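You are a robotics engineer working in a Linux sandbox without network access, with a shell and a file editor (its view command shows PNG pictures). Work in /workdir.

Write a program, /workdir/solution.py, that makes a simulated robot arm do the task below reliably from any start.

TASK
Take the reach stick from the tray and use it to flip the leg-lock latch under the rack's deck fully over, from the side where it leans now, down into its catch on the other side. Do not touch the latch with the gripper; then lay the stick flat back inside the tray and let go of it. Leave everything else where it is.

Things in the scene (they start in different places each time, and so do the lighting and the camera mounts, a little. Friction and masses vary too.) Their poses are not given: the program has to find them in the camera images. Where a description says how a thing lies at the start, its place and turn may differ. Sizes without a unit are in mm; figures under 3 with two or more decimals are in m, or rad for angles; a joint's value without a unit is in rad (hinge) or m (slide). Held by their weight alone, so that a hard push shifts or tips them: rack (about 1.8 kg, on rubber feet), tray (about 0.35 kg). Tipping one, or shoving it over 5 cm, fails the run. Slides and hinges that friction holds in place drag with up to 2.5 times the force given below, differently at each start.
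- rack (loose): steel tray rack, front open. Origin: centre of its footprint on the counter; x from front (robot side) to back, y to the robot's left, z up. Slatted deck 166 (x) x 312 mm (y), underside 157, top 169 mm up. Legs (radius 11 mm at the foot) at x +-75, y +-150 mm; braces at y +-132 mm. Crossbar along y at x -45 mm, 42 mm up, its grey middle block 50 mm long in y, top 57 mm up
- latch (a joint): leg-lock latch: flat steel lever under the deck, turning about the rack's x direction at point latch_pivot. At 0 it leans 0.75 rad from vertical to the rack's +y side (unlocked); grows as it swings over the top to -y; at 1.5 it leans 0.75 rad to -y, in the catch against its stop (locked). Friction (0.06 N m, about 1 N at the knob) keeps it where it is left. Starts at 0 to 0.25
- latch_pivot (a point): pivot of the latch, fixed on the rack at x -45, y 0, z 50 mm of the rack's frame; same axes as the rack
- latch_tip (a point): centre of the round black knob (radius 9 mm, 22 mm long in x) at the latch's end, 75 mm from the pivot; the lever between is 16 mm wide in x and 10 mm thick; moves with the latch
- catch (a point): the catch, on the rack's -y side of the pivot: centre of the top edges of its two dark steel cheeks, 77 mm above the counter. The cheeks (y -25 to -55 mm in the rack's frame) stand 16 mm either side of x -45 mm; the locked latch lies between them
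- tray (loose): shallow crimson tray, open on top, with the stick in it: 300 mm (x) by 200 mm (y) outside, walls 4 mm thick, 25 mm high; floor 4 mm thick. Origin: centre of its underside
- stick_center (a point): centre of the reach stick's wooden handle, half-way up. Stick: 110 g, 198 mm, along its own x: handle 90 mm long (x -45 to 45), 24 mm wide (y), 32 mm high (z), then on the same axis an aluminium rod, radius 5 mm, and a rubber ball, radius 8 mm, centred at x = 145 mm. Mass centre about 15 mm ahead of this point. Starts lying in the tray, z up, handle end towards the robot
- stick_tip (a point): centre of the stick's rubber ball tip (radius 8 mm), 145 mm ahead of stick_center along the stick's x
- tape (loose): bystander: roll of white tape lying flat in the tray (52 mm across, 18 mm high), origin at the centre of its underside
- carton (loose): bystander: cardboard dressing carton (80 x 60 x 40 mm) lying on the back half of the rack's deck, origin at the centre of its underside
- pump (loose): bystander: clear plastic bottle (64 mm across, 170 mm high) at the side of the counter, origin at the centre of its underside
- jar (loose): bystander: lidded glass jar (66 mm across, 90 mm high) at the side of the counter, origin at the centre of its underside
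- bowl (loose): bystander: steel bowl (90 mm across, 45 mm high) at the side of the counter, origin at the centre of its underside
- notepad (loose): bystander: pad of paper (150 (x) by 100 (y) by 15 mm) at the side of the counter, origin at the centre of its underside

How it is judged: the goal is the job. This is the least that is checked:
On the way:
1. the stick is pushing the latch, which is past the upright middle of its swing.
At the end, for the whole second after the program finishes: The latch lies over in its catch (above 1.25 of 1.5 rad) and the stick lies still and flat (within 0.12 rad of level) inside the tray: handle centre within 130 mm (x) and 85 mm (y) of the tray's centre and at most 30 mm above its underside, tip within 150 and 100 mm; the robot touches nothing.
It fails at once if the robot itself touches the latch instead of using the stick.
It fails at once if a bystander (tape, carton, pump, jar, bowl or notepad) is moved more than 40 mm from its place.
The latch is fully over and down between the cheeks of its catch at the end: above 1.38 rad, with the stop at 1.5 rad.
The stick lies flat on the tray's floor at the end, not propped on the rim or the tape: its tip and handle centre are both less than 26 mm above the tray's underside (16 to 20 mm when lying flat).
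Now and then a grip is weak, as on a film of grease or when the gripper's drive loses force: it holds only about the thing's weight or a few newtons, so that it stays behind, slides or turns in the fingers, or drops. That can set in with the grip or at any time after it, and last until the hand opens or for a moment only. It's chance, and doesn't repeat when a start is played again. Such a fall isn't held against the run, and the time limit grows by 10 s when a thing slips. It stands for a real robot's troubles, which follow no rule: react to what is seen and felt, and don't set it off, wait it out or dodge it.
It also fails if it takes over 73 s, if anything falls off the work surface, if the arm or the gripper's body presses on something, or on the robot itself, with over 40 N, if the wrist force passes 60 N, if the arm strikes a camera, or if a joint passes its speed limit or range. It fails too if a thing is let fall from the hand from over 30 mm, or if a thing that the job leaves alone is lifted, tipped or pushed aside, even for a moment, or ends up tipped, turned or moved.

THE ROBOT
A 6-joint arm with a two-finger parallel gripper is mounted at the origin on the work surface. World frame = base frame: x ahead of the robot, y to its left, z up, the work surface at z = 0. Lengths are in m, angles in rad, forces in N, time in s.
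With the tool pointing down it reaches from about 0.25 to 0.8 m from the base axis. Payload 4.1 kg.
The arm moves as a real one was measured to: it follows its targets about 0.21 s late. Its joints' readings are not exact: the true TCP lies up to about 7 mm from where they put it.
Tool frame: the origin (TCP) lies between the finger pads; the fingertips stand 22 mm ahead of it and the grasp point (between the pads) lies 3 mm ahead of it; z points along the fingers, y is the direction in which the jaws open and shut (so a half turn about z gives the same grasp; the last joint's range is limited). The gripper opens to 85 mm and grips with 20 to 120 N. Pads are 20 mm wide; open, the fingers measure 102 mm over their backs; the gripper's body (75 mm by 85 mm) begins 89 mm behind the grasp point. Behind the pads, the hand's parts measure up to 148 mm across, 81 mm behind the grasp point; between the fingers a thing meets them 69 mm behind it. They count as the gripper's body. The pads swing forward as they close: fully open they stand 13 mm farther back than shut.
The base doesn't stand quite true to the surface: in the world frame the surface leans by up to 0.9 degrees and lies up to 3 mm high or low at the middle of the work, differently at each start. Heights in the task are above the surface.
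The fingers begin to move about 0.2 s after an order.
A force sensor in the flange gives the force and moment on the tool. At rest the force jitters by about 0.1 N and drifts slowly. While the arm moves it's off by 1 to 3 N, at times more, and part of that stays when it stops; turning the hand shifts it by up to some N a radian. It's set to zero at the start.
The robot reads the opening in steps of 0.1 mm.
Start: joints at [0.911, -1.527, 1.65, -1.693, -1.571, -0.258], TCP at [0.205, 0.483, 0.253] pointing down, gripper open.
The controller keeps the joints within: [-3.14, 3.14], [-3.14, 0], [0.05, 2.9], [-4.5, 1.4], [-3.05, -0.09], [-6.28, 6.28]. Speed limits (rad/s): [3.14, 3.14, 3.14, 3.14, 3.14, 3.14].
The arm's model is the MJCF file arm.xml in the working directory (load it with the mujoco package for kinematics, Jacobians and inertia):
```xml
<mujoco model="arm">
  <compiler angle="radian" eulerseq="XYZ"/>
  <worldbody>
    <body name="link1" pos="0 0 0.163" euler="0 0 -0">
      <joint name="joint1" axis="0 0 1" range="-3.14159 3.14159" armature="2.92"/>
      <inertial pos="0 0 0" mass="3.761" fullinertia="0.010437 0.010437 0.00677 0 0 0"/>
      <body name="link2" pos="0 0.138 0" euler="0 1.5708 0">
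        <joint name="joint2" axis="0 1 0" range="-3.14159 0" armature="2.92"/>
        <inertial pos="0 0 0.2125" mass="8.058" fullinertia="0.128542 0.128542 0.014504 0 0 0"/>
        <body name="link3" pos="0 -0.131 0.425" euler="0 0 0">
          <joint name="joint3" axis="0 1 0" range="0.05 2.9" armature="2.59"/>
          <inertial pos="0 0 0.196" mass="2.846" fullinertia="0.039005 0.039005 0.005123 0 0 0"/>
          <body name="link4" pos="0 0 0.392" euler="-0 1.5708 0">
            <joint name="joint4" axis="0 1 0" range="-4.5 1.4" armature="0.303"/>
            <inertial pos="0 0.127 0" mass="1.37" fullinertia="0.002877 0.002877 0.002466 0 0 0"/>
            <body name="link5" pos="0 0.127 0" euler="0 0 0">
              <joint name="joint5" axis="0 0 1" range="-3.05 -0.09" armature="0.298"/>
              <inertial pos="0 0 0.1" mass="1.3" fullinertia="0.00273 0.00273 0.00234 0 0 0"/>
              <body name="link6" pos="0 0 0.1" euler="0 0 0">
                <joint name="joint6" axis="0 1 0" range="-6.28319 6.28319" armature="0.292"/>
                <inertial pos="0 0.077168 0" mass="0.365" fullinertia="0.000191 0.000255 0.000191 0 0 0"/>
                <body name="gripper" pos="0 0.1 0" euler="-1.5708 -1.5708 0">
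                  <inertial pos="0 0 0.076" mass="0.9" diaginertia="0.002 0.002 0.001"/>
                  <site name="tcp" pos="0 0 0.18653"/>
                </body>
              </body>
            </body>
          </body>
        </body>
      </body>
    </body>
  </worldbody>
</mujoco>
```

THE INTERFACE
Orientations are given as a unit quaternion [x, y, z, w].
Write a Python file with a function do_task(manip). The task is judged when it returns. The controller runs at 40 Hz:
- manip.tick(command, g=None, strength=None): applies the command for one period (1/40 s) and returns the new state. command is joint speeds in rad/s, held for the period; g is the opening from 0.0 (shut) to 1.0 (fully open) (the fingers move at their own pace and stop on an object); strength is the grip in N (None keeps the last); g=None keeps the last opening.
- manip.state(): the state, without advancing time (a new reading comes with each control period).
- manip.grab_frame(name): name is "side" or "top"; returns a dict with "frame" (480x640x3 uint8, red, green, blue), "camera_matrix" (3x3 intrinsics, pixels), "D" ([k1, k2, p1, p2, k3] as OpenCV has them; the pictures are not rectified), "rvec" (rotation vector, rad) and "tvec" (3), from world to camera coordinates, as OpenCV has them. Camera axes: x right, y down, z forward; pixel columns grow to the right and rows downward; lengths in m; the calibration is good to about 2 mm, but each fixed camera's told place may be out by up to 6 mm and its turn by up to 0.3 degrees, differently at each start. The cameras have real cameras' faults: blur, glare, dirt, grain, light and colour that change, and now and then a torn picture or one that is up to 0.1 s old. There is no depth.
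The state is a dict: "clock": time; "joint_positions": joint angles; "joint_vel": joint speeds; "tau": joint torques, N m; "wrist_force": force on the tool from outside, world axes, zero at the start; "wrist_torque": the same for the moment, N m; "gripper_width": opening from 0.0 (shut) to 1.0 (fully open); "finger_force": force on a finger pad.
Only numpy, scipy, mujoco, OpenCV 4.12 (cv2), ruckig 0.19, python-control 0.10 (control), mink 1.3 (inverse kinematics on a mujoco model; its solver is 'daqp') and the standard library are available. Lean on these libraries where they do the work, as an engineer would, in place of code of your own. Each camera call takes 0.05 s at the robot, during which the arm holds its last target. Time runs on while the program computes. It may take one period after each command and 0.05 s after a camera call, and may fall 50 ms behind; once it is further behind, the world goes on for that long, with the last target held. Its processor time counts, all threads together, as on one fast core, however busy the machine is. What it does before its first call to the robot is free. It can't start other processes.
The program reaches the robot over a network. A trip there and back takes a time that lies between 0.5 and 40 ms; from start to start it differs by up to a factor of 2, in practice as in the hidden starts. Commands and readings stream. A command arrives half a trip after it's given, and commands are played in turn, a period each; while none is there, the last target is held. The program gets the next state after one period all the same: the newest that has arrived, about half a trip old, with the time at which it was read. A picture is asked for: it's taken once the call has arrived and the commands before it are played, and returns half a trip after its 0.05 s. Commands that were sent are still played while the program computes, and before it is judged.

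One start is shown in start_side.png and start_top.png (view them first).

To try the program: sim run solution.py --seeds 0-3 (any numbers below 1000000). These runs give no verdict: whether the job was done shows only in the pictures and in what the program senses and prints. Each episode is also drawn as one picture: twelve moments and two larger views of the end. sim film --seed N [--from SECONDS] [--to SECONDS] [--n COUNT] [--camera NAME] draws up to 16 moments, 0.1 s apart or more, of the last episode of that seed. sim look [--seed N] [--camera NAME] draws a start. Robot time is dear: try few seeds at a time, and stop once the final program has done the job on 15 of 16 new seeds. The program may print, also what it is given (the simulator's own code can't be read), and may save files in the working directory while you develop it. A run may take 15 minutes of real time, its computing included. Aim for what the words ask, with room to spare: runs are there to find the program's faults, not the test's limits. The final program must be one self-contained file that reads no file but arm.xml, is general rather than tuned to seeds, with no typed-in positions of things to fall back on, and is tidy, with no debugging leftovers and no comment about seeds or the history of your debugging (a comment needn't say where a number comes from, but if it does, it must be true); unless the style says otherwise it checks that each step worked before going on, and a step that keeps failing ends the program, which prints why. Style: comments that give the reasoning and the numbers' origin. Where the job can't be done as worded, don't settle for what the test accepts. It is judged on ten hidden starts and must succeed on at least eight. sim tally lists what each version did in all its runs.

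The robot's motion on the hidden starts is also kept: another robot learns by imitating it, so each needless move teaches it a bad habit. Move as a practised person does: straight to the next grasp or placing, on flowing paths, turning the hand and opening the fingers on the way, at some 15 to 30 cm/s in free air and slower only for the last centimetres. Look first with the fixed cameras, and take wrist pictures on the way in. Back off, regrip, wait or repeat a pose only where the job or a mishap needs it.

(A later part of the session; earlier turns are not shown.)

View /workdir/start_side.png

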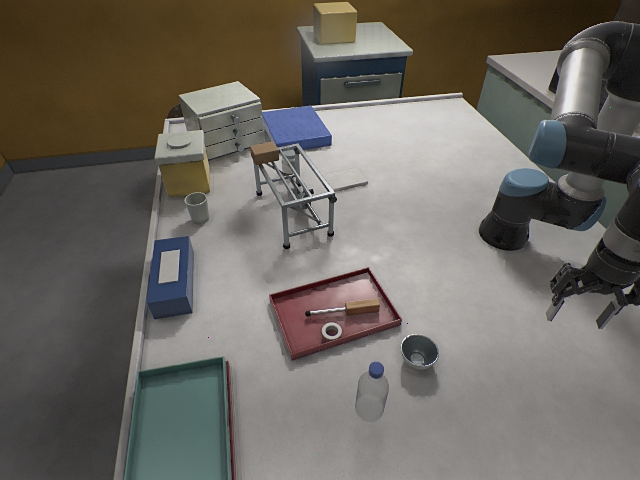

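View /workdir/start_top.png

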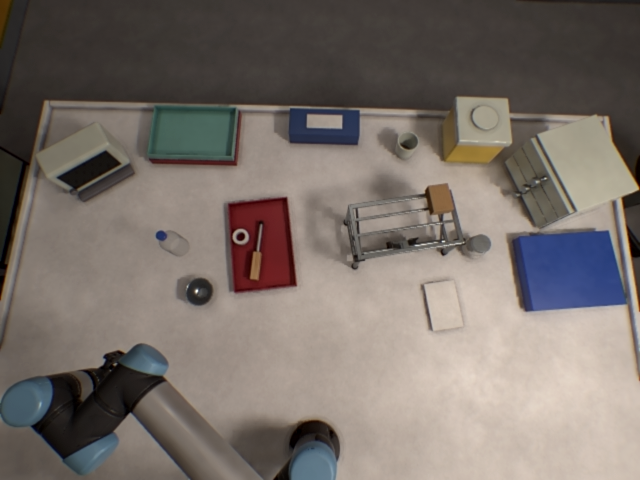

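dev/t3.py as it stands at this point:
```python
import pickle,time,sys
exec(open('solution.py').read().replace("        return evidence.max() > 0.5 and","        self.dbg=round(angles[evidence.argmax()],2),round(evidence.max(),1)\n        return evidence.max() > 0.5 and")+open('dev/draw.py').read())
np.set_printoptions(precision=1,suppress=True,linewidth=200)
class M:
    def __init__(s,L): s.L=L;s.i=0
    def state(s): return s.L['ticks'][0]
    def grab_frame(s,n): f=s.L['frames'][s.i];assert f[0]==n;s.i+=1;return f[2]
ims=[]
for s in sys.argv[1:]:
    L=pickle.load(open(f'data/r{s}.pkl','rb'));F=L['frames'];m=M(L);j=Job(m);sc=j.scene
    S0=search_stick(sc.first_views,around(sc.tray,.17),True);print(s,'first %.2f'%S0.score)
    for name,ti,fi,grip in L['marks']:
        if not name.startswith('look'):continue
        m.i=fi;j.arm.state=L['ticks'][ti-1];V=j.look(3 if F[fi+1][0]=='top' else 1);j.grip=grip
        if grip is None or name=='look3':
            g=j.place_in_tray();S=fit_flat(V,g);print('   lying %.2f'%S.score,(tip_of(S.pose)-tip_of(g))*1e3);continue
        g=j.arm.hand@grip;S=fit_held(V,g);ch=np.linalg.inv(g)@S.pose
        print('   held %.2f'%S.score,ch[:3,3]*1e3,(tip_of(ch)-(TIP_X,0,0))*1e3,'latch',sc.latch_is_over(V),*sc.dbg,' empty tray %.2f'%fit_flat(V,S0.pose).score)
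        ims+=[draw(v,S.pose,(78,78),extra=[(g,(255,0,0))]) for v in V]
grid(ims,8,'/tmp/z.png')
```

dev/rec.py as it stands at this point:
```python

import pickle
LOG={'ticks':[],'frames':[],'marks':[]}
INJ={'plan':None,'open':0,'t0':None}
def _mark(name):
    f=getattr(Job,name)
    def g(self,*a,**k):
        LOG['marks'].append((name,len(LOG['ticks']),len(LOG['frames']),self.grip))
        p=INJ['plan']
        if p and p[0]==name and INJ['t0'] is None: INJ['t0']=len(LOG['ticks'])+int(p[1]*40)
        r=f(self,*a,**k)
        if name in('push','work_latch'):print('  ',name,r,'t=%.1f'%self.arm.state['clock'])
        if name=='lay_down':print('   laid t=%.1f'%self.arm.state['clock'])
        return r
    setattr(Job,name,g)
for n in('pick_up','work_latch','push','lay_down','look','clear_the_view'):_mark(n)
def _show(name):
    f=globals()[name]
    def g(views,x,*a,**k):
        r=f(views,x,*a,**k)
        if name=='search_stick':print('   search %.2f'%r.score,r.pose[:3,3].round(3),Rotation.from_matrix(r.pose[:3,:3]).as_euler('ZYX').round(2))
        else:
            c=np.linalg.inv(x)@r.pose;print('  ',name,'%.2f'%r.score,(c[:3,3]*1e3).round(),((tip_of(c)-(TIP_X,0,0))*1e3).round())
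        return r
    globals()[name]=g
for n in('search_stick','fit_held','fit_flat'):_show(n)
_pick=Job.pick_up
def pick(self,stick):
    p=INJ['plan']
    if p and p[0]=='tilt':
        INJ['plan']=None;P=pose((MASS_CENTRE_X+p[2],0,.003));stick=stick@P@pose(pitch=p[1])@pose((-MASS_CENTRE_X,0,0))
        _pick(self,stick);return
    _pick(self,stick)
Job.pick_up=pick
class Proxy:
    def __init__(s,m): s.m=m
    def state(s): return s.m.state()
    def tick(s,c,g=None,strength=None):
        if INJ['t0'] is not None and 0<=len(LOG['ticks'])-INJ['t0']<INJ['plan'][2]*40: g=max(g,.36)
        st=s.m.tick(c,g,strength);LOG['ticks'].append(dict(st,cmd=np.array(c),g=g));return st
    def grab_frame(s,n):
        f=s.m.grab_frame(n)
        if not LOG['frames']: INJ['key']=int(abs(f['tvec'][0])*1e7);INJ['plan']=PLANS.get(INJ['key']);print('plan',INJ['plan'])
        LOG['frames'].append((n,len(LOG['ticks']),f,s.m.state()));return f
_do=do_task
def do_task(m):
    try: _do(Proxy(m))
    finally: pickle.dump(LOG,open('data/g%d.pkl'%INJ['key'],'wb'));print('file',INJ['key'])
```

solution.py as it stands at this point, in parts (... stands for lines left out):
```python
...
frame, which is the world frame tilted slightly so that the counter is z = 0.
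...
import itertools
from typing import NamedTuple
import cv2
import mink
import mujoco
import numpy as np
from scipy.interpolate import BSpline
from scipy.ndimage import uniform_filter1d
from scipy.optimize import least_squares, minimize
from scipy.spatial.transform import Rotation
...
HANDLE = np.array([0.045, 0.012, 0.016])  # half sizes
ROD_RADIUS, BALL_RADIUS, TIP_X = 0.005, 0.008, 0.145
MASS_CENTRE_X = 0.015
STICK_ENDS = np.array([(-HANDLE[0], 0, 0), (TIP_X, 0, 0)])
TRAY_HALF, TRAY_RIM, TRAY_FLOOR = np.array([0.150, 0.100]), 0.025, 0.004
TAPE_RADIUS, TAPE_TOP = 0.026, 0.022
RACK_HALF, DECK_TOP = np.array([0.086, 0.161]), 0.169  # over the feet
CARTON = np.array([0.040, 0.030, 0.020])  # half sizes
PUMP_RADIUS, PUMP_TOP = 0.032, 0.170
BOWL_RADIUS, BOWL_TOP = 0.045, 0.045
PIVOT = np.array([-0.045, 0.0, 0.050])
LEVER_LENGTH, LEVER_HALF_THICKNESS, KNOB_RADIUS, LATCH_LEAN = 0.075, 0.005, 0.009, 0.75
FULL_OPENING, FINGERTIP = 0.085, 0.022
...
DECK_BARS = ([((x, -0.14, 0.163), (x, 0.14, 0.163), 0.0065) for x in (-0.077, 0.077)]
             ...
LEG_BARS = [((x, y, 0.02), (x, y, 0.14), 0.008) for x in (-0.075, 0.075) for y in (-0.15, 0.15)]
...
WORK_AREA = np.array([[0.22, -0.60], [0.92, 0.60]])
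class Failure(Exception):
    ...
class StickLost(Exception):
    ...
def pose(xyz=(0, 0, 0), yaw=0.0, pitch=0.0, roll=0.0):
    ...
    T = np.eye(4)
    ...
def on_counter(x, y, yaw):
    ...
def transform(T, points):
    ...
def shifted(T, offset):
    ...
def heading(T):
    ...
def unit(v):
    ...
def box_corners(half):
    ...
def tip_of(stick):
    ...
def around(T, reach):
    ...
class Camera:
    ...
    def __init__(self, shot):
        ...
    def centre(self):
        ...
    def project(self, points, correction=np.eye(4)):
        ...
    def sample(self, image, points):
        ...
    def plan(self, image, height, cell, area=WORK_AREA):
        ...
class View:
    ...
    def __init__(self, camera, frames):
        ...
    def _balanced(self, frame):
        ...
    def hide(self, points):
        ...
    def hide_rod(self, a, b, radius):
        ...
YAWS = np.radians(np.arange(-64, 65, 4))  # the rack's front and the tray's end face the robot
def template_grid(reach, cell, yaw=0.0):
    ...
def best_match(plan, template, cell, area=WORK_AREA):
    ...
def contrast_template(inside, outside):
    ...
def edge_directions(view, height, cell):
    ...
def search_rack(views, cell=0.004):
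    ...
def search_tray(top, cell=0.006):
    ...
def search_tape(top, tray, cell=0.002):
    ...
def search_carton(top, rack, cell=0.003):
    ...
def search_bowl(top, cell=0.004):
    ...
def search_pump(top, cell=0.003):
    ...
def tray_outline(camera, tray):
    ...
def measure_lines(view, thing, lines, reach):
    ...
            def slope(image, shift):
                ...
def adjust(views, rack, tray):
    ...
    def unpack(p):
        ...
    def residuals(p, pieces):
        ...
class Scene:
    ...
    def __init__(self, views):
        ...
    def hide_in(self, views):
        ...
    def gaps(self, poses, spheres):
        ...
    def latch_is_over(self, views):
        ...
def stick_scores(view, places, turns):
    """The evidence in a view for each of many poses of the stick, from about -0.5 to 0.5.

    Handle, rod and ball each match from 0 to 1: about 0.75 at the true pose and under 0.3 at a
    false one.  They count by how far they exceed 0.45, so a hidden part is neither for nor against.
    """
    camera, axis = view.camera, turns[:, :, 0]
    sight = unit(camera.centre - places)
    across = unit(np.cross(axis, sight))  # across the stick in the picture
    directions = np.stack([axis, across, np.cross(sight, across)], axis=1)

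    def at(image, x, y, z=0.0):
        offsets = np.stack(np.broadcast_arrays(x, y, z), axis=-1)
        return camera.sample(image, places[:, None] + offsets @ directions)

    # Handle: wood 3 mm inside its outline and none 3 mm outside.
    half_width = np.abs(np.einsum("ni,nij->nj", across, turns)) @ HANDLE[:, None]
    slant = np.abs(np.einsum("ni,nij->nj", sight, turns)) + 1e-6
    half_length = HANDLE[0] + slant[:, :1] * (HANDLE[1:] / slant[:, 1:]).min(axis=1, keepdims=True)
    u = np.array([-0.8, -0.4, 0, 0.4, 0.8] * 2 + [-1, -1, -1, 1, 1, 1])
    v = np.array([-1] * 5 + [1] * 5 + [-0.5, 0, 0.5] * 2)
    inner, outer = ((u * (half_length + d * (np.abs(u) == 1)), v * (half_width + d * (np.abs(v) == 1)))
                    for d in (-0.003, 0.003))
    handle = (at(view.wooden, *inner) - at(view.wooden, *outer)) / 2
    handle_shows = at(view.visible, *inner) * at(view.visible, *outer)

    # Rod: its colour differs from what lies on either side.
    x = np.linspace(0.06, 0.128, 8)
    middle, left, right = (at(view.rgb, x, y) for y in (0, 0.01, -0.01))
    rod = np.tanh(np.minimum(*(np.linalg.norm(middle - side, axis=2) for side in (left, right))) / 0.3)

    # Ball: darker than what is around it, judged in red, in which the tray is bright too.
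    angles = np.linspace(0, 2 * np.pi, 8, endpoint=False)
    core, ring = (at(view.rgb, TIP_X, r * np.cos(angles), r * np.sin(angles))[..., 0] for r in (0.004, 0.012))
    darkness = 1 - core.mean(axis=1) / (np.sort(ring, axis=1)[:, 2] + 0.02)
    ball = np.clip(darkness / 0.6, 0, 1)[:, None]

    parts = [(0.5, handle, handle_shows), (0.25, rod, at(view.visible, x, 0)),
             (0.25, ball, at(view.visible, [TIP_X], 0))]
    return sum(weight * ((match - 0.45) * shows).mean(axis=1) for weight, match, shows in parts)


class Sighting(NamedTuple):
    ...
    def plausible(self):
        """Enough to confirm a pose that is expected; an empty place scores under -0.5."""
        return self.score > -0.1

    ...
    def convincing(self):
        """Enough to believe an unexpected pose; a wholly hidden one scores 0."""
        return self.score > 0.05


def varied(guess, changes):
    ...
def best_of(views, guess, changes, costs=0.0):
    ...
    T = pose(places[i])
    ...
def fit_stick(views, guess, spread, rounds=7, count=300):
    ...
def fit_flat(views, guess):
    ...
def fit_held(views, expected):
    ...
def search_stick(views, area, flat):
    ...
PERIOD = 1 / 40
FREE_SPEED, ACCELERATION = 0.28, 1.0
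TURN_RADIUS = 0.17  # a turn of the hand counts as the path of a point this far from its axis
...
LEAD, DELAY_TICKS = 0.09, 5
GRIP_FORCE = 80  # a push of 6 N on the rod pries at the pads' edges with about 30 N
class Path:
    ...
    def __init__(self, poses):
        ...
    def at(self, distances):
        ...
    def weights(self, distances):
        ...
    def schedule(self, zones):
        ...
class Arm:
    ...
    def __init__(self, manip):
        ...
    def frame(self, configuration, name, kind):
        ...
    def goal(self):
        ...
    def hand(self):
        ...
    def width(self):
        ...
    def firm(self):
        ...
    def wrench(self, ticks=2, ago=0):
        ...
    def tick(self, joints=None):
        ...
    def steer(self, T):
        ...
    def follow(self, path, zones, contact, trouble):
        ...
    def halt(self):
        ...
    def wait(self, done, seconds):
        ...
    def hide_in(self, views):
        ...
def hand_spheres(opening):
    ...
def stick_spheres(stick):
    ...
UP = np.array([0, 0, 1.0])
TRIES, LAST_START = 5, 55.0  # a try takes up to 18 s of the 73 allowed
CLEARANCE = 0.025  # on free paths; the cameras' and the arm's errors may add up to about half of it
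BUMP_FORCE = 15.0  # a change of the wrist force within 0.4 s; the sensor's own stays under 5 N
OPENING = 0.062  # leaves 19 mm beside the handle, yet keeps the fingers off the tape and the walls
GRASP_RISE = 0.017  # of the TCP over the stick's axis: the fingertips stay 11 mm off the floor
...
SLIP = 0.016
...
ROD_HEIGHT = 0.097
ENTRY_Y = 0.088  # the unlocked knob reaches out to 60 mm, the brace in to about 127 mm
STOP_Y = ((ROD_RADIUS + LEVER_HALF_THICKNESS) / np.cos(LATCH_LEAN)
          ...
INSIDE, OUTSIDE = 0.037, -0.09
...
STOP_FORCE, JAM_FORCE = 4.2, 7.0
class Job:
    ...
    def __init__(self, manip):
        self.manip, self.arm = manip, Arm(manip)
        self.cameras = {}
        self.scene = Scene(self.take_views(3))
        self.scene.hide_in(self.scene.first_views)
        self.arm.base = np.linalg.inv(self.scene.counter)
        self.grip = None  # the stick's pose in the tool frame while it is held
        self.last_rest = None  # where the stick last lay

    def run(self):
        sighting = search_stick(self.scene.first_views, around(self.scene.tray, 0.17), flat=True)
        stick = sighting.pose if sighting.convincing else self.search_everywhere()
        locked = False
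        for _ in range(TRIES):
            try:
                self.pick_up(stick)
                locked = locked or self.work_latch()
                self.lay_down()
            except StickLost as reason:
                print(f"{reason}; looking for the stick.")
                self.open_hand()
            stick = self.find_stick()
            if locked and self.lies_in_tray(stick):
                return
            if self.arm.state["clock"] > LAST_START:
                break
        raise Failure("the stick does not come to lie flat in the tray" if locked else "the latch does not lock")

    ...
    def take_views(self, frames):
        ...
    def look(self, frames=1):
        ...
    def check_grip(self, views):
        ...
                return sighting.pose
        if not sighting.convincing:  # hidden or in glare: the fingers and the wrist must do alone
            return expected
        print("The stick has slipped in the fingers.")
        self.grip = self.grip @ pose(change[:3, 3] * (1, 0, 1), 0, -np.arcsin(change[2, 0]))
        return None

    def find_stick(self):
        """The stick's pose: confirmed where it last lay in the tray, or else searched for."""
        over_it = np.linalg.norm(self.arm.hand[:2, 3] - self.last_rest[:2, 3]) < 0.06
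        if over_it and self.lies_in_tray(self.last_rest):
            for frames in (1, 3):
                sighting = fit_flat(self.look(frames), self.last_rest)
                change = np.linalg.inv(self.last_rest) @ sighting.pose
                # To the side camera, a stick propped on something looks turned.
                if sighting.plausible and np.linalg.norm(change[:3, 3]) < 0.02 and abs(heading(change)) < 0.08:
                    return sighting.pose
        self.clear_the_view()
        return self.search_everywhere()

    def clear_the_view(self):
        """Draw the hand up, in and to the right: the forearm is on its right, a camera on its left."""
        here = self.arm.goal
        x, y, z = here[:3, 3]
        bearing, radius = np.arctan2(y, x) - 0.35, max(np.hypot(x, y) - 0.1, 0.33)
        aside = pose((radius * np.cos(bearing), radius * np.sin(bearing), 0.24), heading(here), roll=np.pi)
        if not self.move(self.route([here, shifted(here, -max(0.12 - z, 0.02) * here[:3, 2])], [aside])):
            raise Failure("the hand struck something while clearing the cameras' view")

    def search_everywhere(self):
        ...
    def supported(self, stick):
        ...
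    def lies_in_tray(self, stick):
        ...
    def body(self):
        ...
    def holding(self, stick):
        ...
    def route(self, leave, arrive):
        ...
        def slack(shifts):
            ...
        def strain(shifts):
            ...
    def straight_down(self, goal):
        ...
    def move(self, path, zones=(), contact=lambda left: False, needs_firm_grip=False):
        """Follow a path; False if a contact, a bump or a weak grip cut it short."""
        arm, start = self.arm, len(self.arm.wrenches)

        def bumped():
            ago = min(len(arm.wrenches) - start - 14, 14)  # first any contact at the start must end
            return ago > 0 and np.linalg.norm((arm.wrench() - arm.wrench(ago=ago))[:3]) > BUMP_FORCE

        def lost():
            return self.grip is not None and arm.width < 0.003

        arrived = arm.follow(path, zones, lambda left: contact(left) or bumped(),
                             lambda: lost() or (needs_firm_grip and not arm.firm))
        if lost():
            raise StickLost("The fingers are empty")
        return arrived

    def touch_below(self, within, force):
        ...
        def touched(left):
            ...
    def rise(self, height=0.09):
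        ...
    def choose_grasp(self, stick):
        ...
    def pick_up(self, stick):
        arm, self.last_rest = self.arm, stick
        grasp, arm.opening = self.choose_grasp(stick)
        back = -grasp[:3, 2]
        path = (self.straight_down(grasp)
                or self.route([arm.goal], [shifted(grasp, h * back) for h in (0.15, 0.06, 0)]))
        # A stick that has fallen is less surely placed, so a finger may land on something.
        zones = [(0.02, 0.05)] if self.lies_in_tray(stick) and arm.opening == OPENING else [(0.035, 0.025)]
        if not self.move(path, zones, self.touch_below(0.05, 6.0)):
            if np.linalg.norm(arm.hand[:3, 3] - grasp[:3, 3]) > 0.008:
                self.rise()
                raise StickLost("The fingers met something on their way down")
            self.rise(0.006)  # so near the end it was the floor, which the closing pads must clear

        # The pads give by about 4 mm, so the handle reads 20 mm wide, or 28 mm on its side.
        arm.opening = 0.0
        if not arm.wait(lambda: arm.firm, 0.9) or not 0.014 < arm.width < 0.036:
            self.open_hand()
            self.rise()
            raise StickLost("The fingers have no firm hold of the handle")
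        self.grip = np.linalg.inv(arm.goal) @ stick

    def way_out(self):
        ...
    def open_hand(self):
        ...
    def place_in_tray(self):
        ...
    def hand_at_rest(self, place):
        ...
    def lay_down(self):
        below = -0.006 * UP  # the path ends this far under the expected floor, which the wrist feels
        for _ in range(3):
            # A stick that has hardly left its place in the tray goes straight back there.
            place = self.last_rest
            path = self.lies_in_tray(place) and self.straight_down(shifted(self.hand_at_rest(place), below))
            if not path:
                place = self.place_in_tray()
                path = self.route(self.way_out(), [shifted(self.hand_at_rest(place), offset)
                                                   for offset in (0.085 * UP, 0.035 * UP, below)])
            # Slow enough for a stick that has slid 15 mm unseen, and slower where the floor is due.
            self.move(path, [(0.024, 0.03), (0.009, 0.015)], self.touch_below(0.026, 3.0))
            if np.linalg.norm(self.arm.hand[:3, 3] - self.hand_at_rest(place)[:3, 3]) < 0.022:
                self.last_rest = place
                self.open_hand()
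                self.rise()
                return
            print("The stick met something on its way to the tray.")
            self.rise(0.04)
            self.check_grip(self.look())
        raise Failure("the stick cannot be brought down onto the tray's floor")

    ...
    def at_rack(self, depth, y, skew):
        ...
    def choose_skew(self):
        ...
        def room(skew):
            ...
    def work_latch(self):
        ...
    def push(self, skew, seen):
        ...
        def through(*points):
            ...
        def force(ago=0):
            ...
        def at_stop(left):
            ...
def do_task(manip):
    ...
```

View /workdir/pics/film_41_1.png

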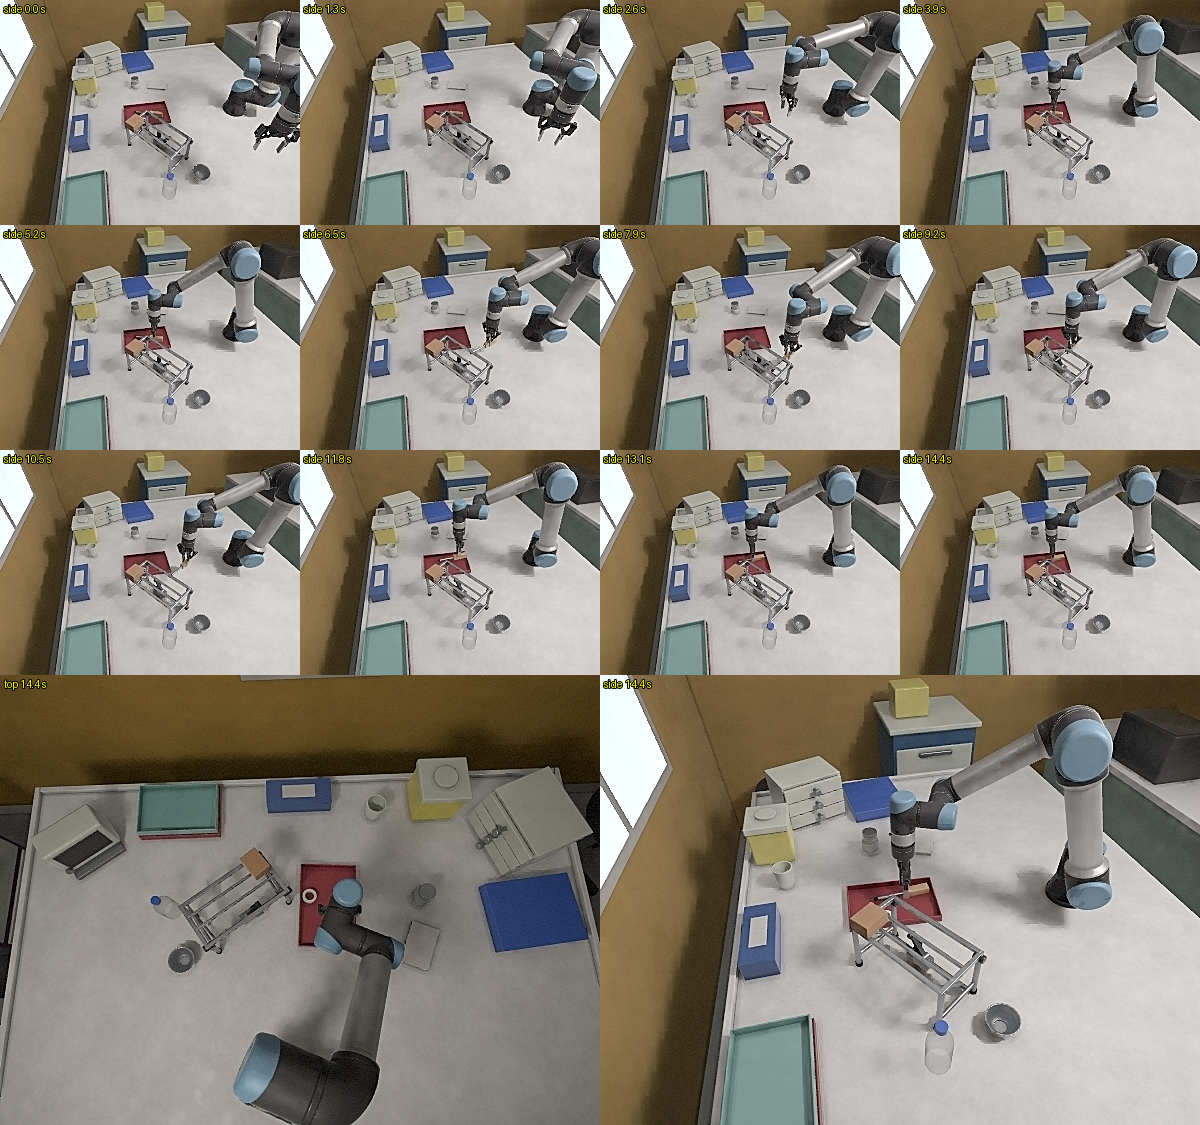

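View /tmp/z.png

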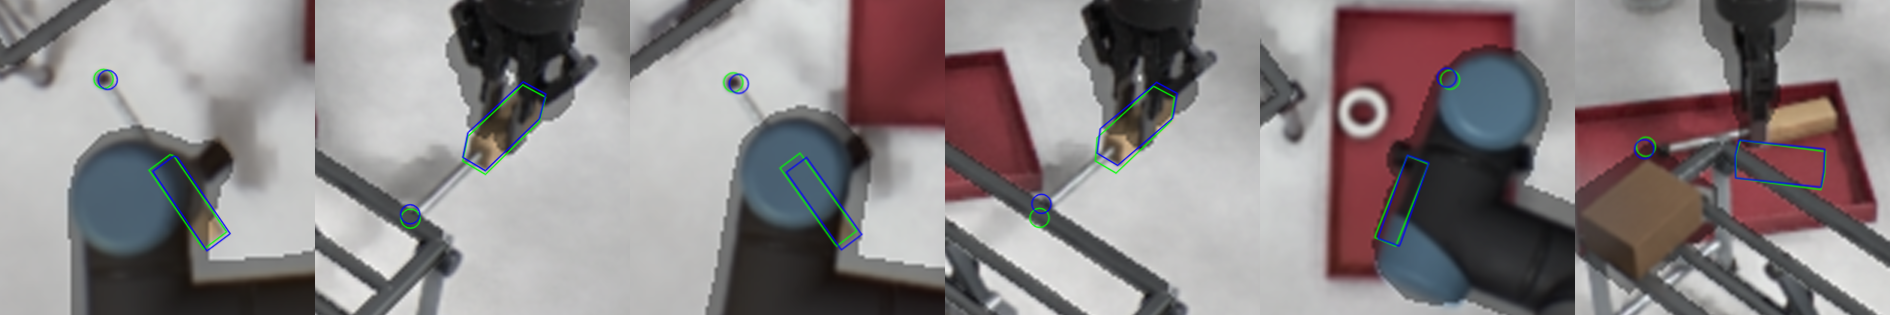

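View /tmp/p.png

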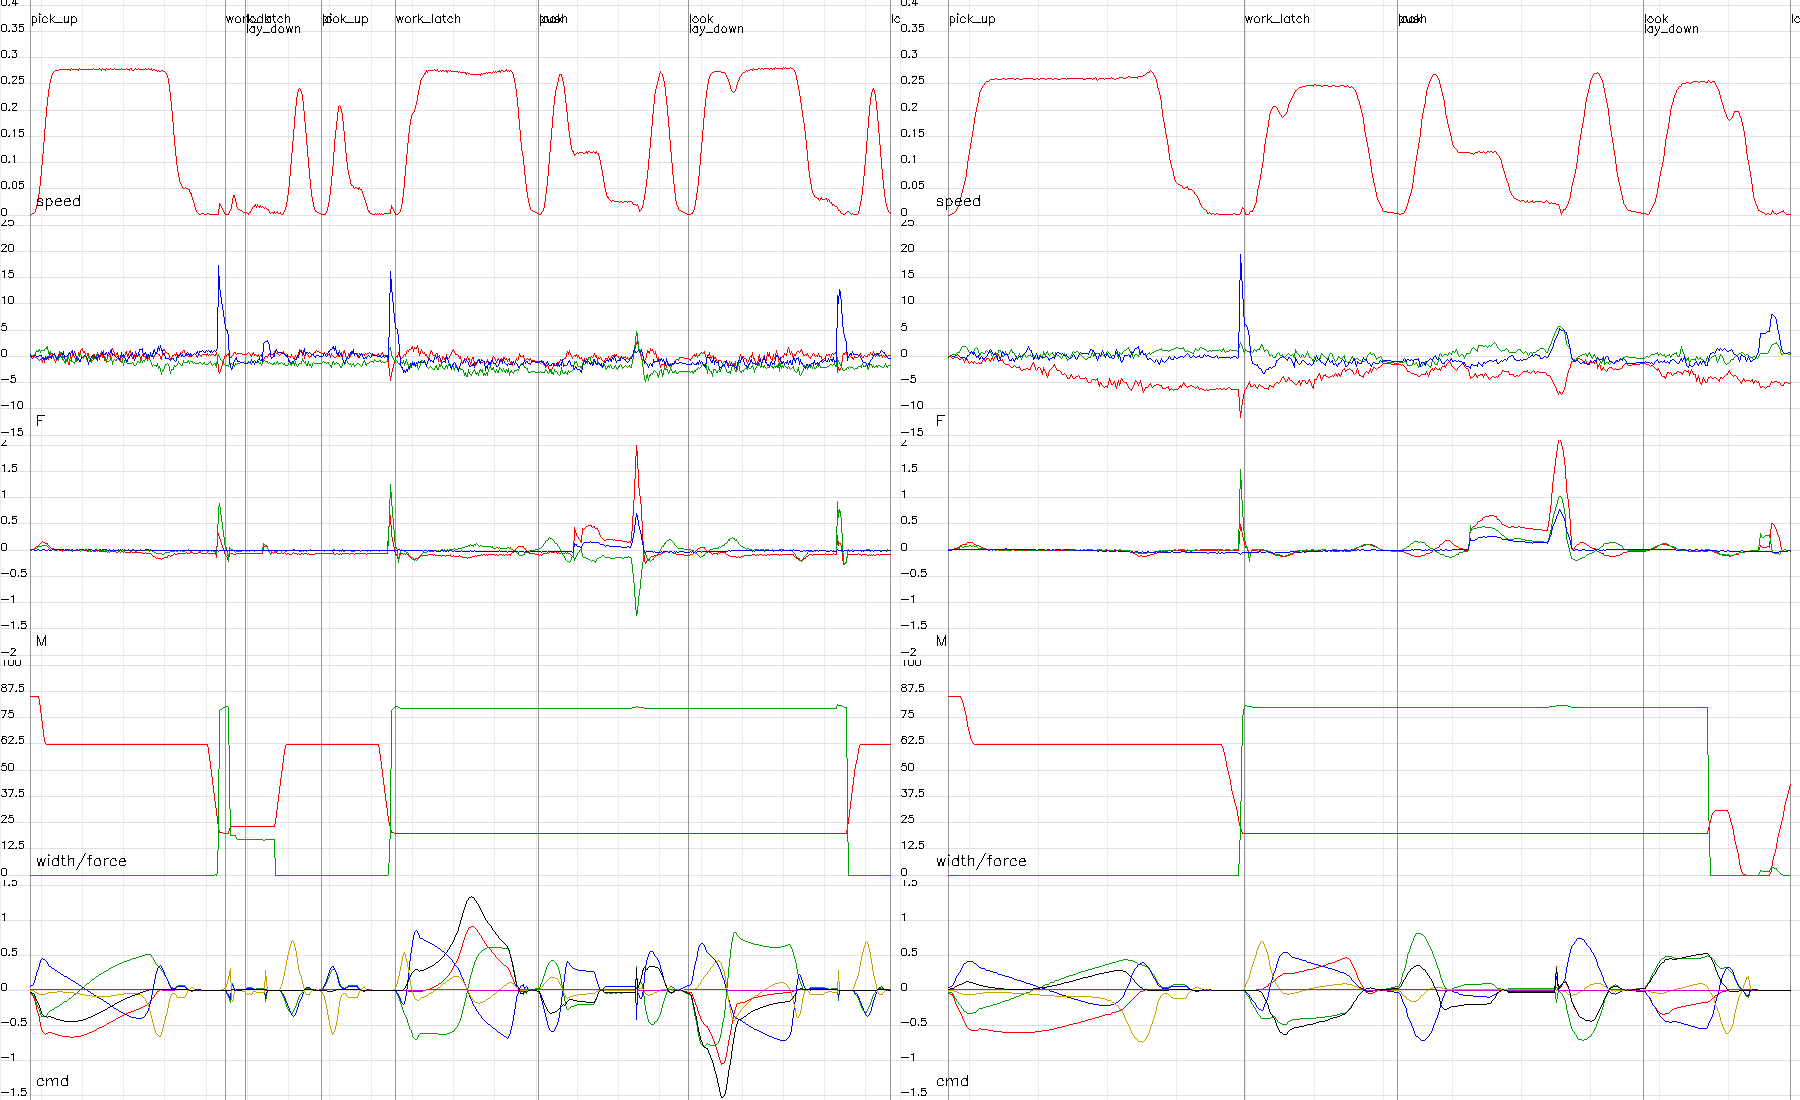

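```bash
cd /workdir; python - <<'E'
s=open('solution.py').read()
def rep(a,b):
    global s
    assert s.count(a)==1,(s.count(a),a); s=s.replace(a,b)
rep('''    core, ring = (at(view.rgb, TIP_X, r * np.cos(angles), r * np.sin(angles))[..., 0] for r in (0.004, 0.012))
    darkness = 1 - core.mean(axis=1) / (np.sort(ring, axis=1)[:, 2] + 0.02)
''','''    core, ring = ((TIP_X, r * np.cos(angles), r * np.sin(angles)) for r in (0.004, 0.012))
    surround = np.maximum(at(view.rgb, *ring)[..., 0], 0.8 * (1 - at(view.visible, *ring)))
    darkness = 1 - at(view.rgb, *core)[..., 0].mean(axis=1) / (np.sort(surround, axis=1)[:, 2] + 0.02)
''')
rep('''from about -0.5 to 0.5.

    Handle, rod and ball each match from 0 to 1: about 0.75 at the true pose and under 0.3 at a
    false one.  They count by how far they exceed 0.45, so a hidden part is neither for nor against.''','''from -0.3 to 0.7.

    Handle, rod and ball each match from 0 to 1: about 0.75 at the true pose and 0.1 where there is
    nothing.  They count by how far they exceed 0.3, so a hidden part is neither for nor against.''')
rep("match - 0.45","match - 0.3")
rep('''"""Enough to confirm a pose that is expected; an empty place scores under -0.5."""
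        return self.score > -0.1''','''"""Enough to confirm a pose that the hand has felt: more speaks for it than against."""
        return self.score > 0''')
rep('''"""Enough to believe an unexpected pose; a wholly hidden one scores 0."""
        return self.score > 0.05''','''"""Enough to believe a pose on the pictures alone."""
        return self.score > 0.22''')
rep('''                self.lay_down()
            except StickLost as reason:
                print(f"{reason}; looking for the stick.")
                self.open_hand()
            stick = self.find_stick()
''','''                self.lay_down()
                self.rise(0.09 if locked else 0.04)
                stick = self.find_stick(set_down=True)
            except StickLost as reason:
                print(f"{reason}; looking for the stick.")
                self.open_hand()
                stick = self.find_stick(set_down=False)
''')
rep('''                self.open_hand()
                self.rise()
                return
''','''                self.open_hand()
                return
''')
a=s.index('    def find_stick');b=s.index('    def clear_the_view')
s=s[:a]+'''    def find_stick(self, set_down):
        """The stick's pose: confirmed where it last lay in the tray, or else searched for."""
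        rest = self.last_rest
        if rest is not None and self.lies_in_tray(rest):
            for frames in (1, 3):
                sighting = fit_flat(self.look(frames), rest)
                change = np.linalg.inv(rest) @ sighting.pose
                # To the side camera, a stick propped on something looks turned.
                in_place = np.linalg.norm(change[:3, 3]) < 0.02 and abs(heading(change)) < 0.08
                if in_place and (sighting.plausible if set_down else sighting.convincing):
                    return sighting.pose
        self.clear_the_view()
        return self.search_everywhere()

'''+s[b:]
rep("self.last_rest = None  # where the stick last lay","self.last_rest = None  # where the stick last lay, until the hand has carried it off")
rep('''        if lost():
            raise StickLost''','''        if self.grip is not None and self.last_rest is not None:
            if np.linalg.norm(arm.hand[:2, 3] - self.last_rest[:2, 3]) > 0.06:
                self.last_rest = None
        if lost():
            raise StickLost''')
rep('''            place = self.last_rest
            path = self.lies_in_tray(place) and self.straight_down(shifted(self.hand_at_rest(place), below))
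            if not path:
''','''            place, path = self.last_rest, None
            if place is not None and self.lies_in_tray(place):
                path = self.straight_down(shifted(self.hand_at_rest(place), below))
            if path is None:
''')
open('solution.py','w').write(s)
E
cat > dev/t3.py <<'E'
import pickle,time,sys,glob
exec(open('solution.py').read()+open('dev/draw.py').read())
np.set_printoptions(precision=0,suppress=True,linewidth=200)
class M:
    def __init__(s,L): s.L=L;s.i=0
    def state(s): return s.L['ticks'][0]
    def grab_frame(s,n): f=s.L['frames'][s.i];assert f[0]==n;s.i+=1;return f[2]
for fn in sorted(glob.glob('data/[rf]*.pkl')):
    L=pickle.load(open(fn,'rb'));F=L['frames'];m=M(L);j=Job(m);sc=j.scene
    if fn[5:-4] not in('f5','f7','f2','f1'):j.arm.base=np.eye(4)
    S0=search_stick(sc.first_views,around(sc.tray,.17),True);print(fn[5:-4],'first %.2f'%S0.score,end=' | ');prev=''
    for name,ti,fi,grip in L['marks']:
        if name.startswith('look'):
            m.i=fi;j.arm.state=L['ticks'][ti-1];V=j.look(3 if F[fi+1][0]=='top' else 1);j.grip=grip
            if prev=='clear_the_view':
                S=search_stick(V,WORK_AREA,False);print('search %.2f'%S.score,S.pose[:3,3]*1e3,end=' ')
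                for v in V:v.hide_rod(*transform(S.pose,STICK_ENDS),.035)
                print('runner-up %.2f'%search_stick(V,WORK_AREA,False).score,end=' | ')
            elif grip is None or name=='look3':
                print('lying %.2f/%.2f'%(fit_flat(V,j.place_in_tray()).score,fit_flat(V,S0.pose).score),end=' | ')
            else:
                g=j.arm.hand@grip;S=fit_held(V,g);ch=np.linalg.inv(g)@S.pose
                print('held %.2f'%S.score,(ch[2,3]*1e3).round(),(tip_of(ch)-(TIP_X,0,0))*1e3,end=' | ')
        prev=name
    print()
E
python dev/t3.py
```

```text
f1 first 0.68 | held 0.34 2.0 [2. 2. 7.] | held 0.33 -8.0 [  6.   4. -13.] | lying 0.14/-0.04 | 
f10 first 0.95 | held 0.67 -3.0 [-9.  1. 38.] | held 0.65 -2.0 [-9.  0. 38.] | lying 0.57/-0.12 | held 0.63 2.0 [-2. -0.  1.] | held 0.58 -2.0 [-3. -0. -5.] | lying 0.43/0.03 | 
f12 first 0.80 | held 0.54 6.0 [-14.   1. -27.] | held 0.53 6.0 [-14.   2. -26.] | lying 0.45/0.45 | held 0.59 -0.0 [ 0.  4. -2.] | held 0.53 -10.0 [ 0.  3. -2.] | lying 0.41/0.41 | 
f13 first 0.95 | held 0.07 11.0 [-30.   1.  13.] | held 0.07 12.0 [-30.   0.  13.] | search 0.89 [449. -62.  21.] runner-up -0.05 | held 0.56 -9.0 [ -1.   0. -12.] | held 0.59 -3.0 [-0.  0. -6.] | lying 0.50/0.49 | 
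f2 first 1.11 | held 0.65 -2.0 [-2.  2. -4.] | search 0.99 [ 466. -187.   23.] runner-up -0.02 | held 0.68 -10.0 [ 3.  1. -2.] | held 0.61 -9.0 [ 2.  0. -2.] | lying 0.74/0.74 | 
f3 first 0.98 | lying 0.09/0.53 | held 0.54 -1.0 [ 1. -2. -7.] | held 0.58 -2.0 [ 1. -1. -4.] | lying 0.33/-0.04 | lying 0.33/-0.05 | search 0.97 [ 588. -201.   15.] runner-up 0.09 | 
f5 first 0.86 | held 0.71 7.0 [-0. -7. -0.] | search 0.60 [478. 209.  22.] runner-up -0.03 | held 0.66 -6.0 [ 3. -3.  2.] | held 0.64 -5.0 [ 3. -3.  4.] | lying 0.52/0.00 | 
f6 first 1.00 | held 0.61 -13.0 [ -2.   0. -21.] | held 0.64 -13.0 [ -2.  -3. -22.] | lying 0.44/0.46 | held 0.66 -0.0 [-1. -1. -2.] | held 0.72 1.0 [-1. -0. -2.] | lying 0.66/0.66 | 
f7 first 0.75 | held 0.47 1.0 [ 0. -2. -1.] | lying 0.08/0.48 | held 0.61 2.0 [ 3. -5. -6.] | held 0.65 -0.0 [ 3. -6. -6.] | lying 0.49/0.07 | 
f8 first 0.92 | held -0.01 -2.0 [-10.  -2.  23.] | held -0.01 -4.0 [-10.  -1.  25.] | search 0.64 [373. -93.  16.] runner-up 0.24 | held 0.56 0.0 [-3. -5. -4.] | held 0.63 -1.0 [-3. -4. -2.] | lying 0.47/-0.11 | 
f9 first 0.82 | held 0.61 2.0 [-1.  1. -1.] | search 0.50 [521. 248.  27.] runner-up 0.17 | held 0.66 2.0 [-1.  1.  1.] | held 0.48 -3.0 [ 1.  0. -3.] | lying 0.59/0.23 | 
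r0 first 0.76 | held 0.51 6.0 [ 1. -4. -0.] | held 0.62 1.0 [ 1. -3.  2.] | lying 0.63/0.34 | 
r1 first 0.68 | held 0.50 3.0 [ 3.  5. -5.] | held 0.49 3.0 [ 2.  6. -1.] | lying 0.49/-0.02 | 
r11 first 0.81 | held 0.32 0.0 [ 2. -2. -1.] | held 0.57 1.0 [2. 1. 2.] | lying 0.43/0.42 | 
r12 first 0.80 | held 0.42 -4.0 [ 2.  3. -1.] | held 0.40 4.0 [ 1.  3. -6.] | lying 0.42/0.42 | 
r14 first 0.71 | held 0.57 -1.0 [ 0. -0. -1.] | held 0.61 -0.0 [ 0.  0. -2.] | lying 0.31/0.29 | 
r15 first 0.91 | held 0.45 -0.0 [ 1. -1. -2.] | held 0.44 1.0 [-0.  1.  1.] | lying 0.47/0.47 | 
r16 first 0.90 | held 0.46 11.0 [ 0. -4. -6.] | held 0.38 13.0 [-0. -4. -3.] | lying 0.57/0.58 | 
r17 first 0.90 | held 0.67 1.0 [-0. -3.  1.] | held 0.69 2.0 [-2. -2.  2.] | lying 0.53/-0.25 | 
r2 first 1.11 | held 0.66 -2.0 [-1.  3. -2.] | held 0.61 -1.0 [-1.  4. -1.] | lying 0.82/0.82 | 
r3 first 0.98 | held 0.46 -1.0 [-4. -2. -4.] | held 0.51 -1.0 [-3. -1. -2.] | lying 0.55/0.12 | 
r4 first 0.94 | held 0.72 1.0 [-2. -3.  1.] | held 0.70 -3.0 [-2. -2. -5.] | lying 0.67/-0.10 | 
r5 first 0.86 | held 0.74 -5.0 [  0.  -4. -12.] | held 0.78 -5.0 [-1. -5. -8.] | lying 0.56/-0.02 | 
r7 first 0.75 | held 0.62 -1.0 [ 4. -2. -8.] | held 0.71 -5.0 [  3.  -6. -11.] | lying 0.48/0.07 |
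```

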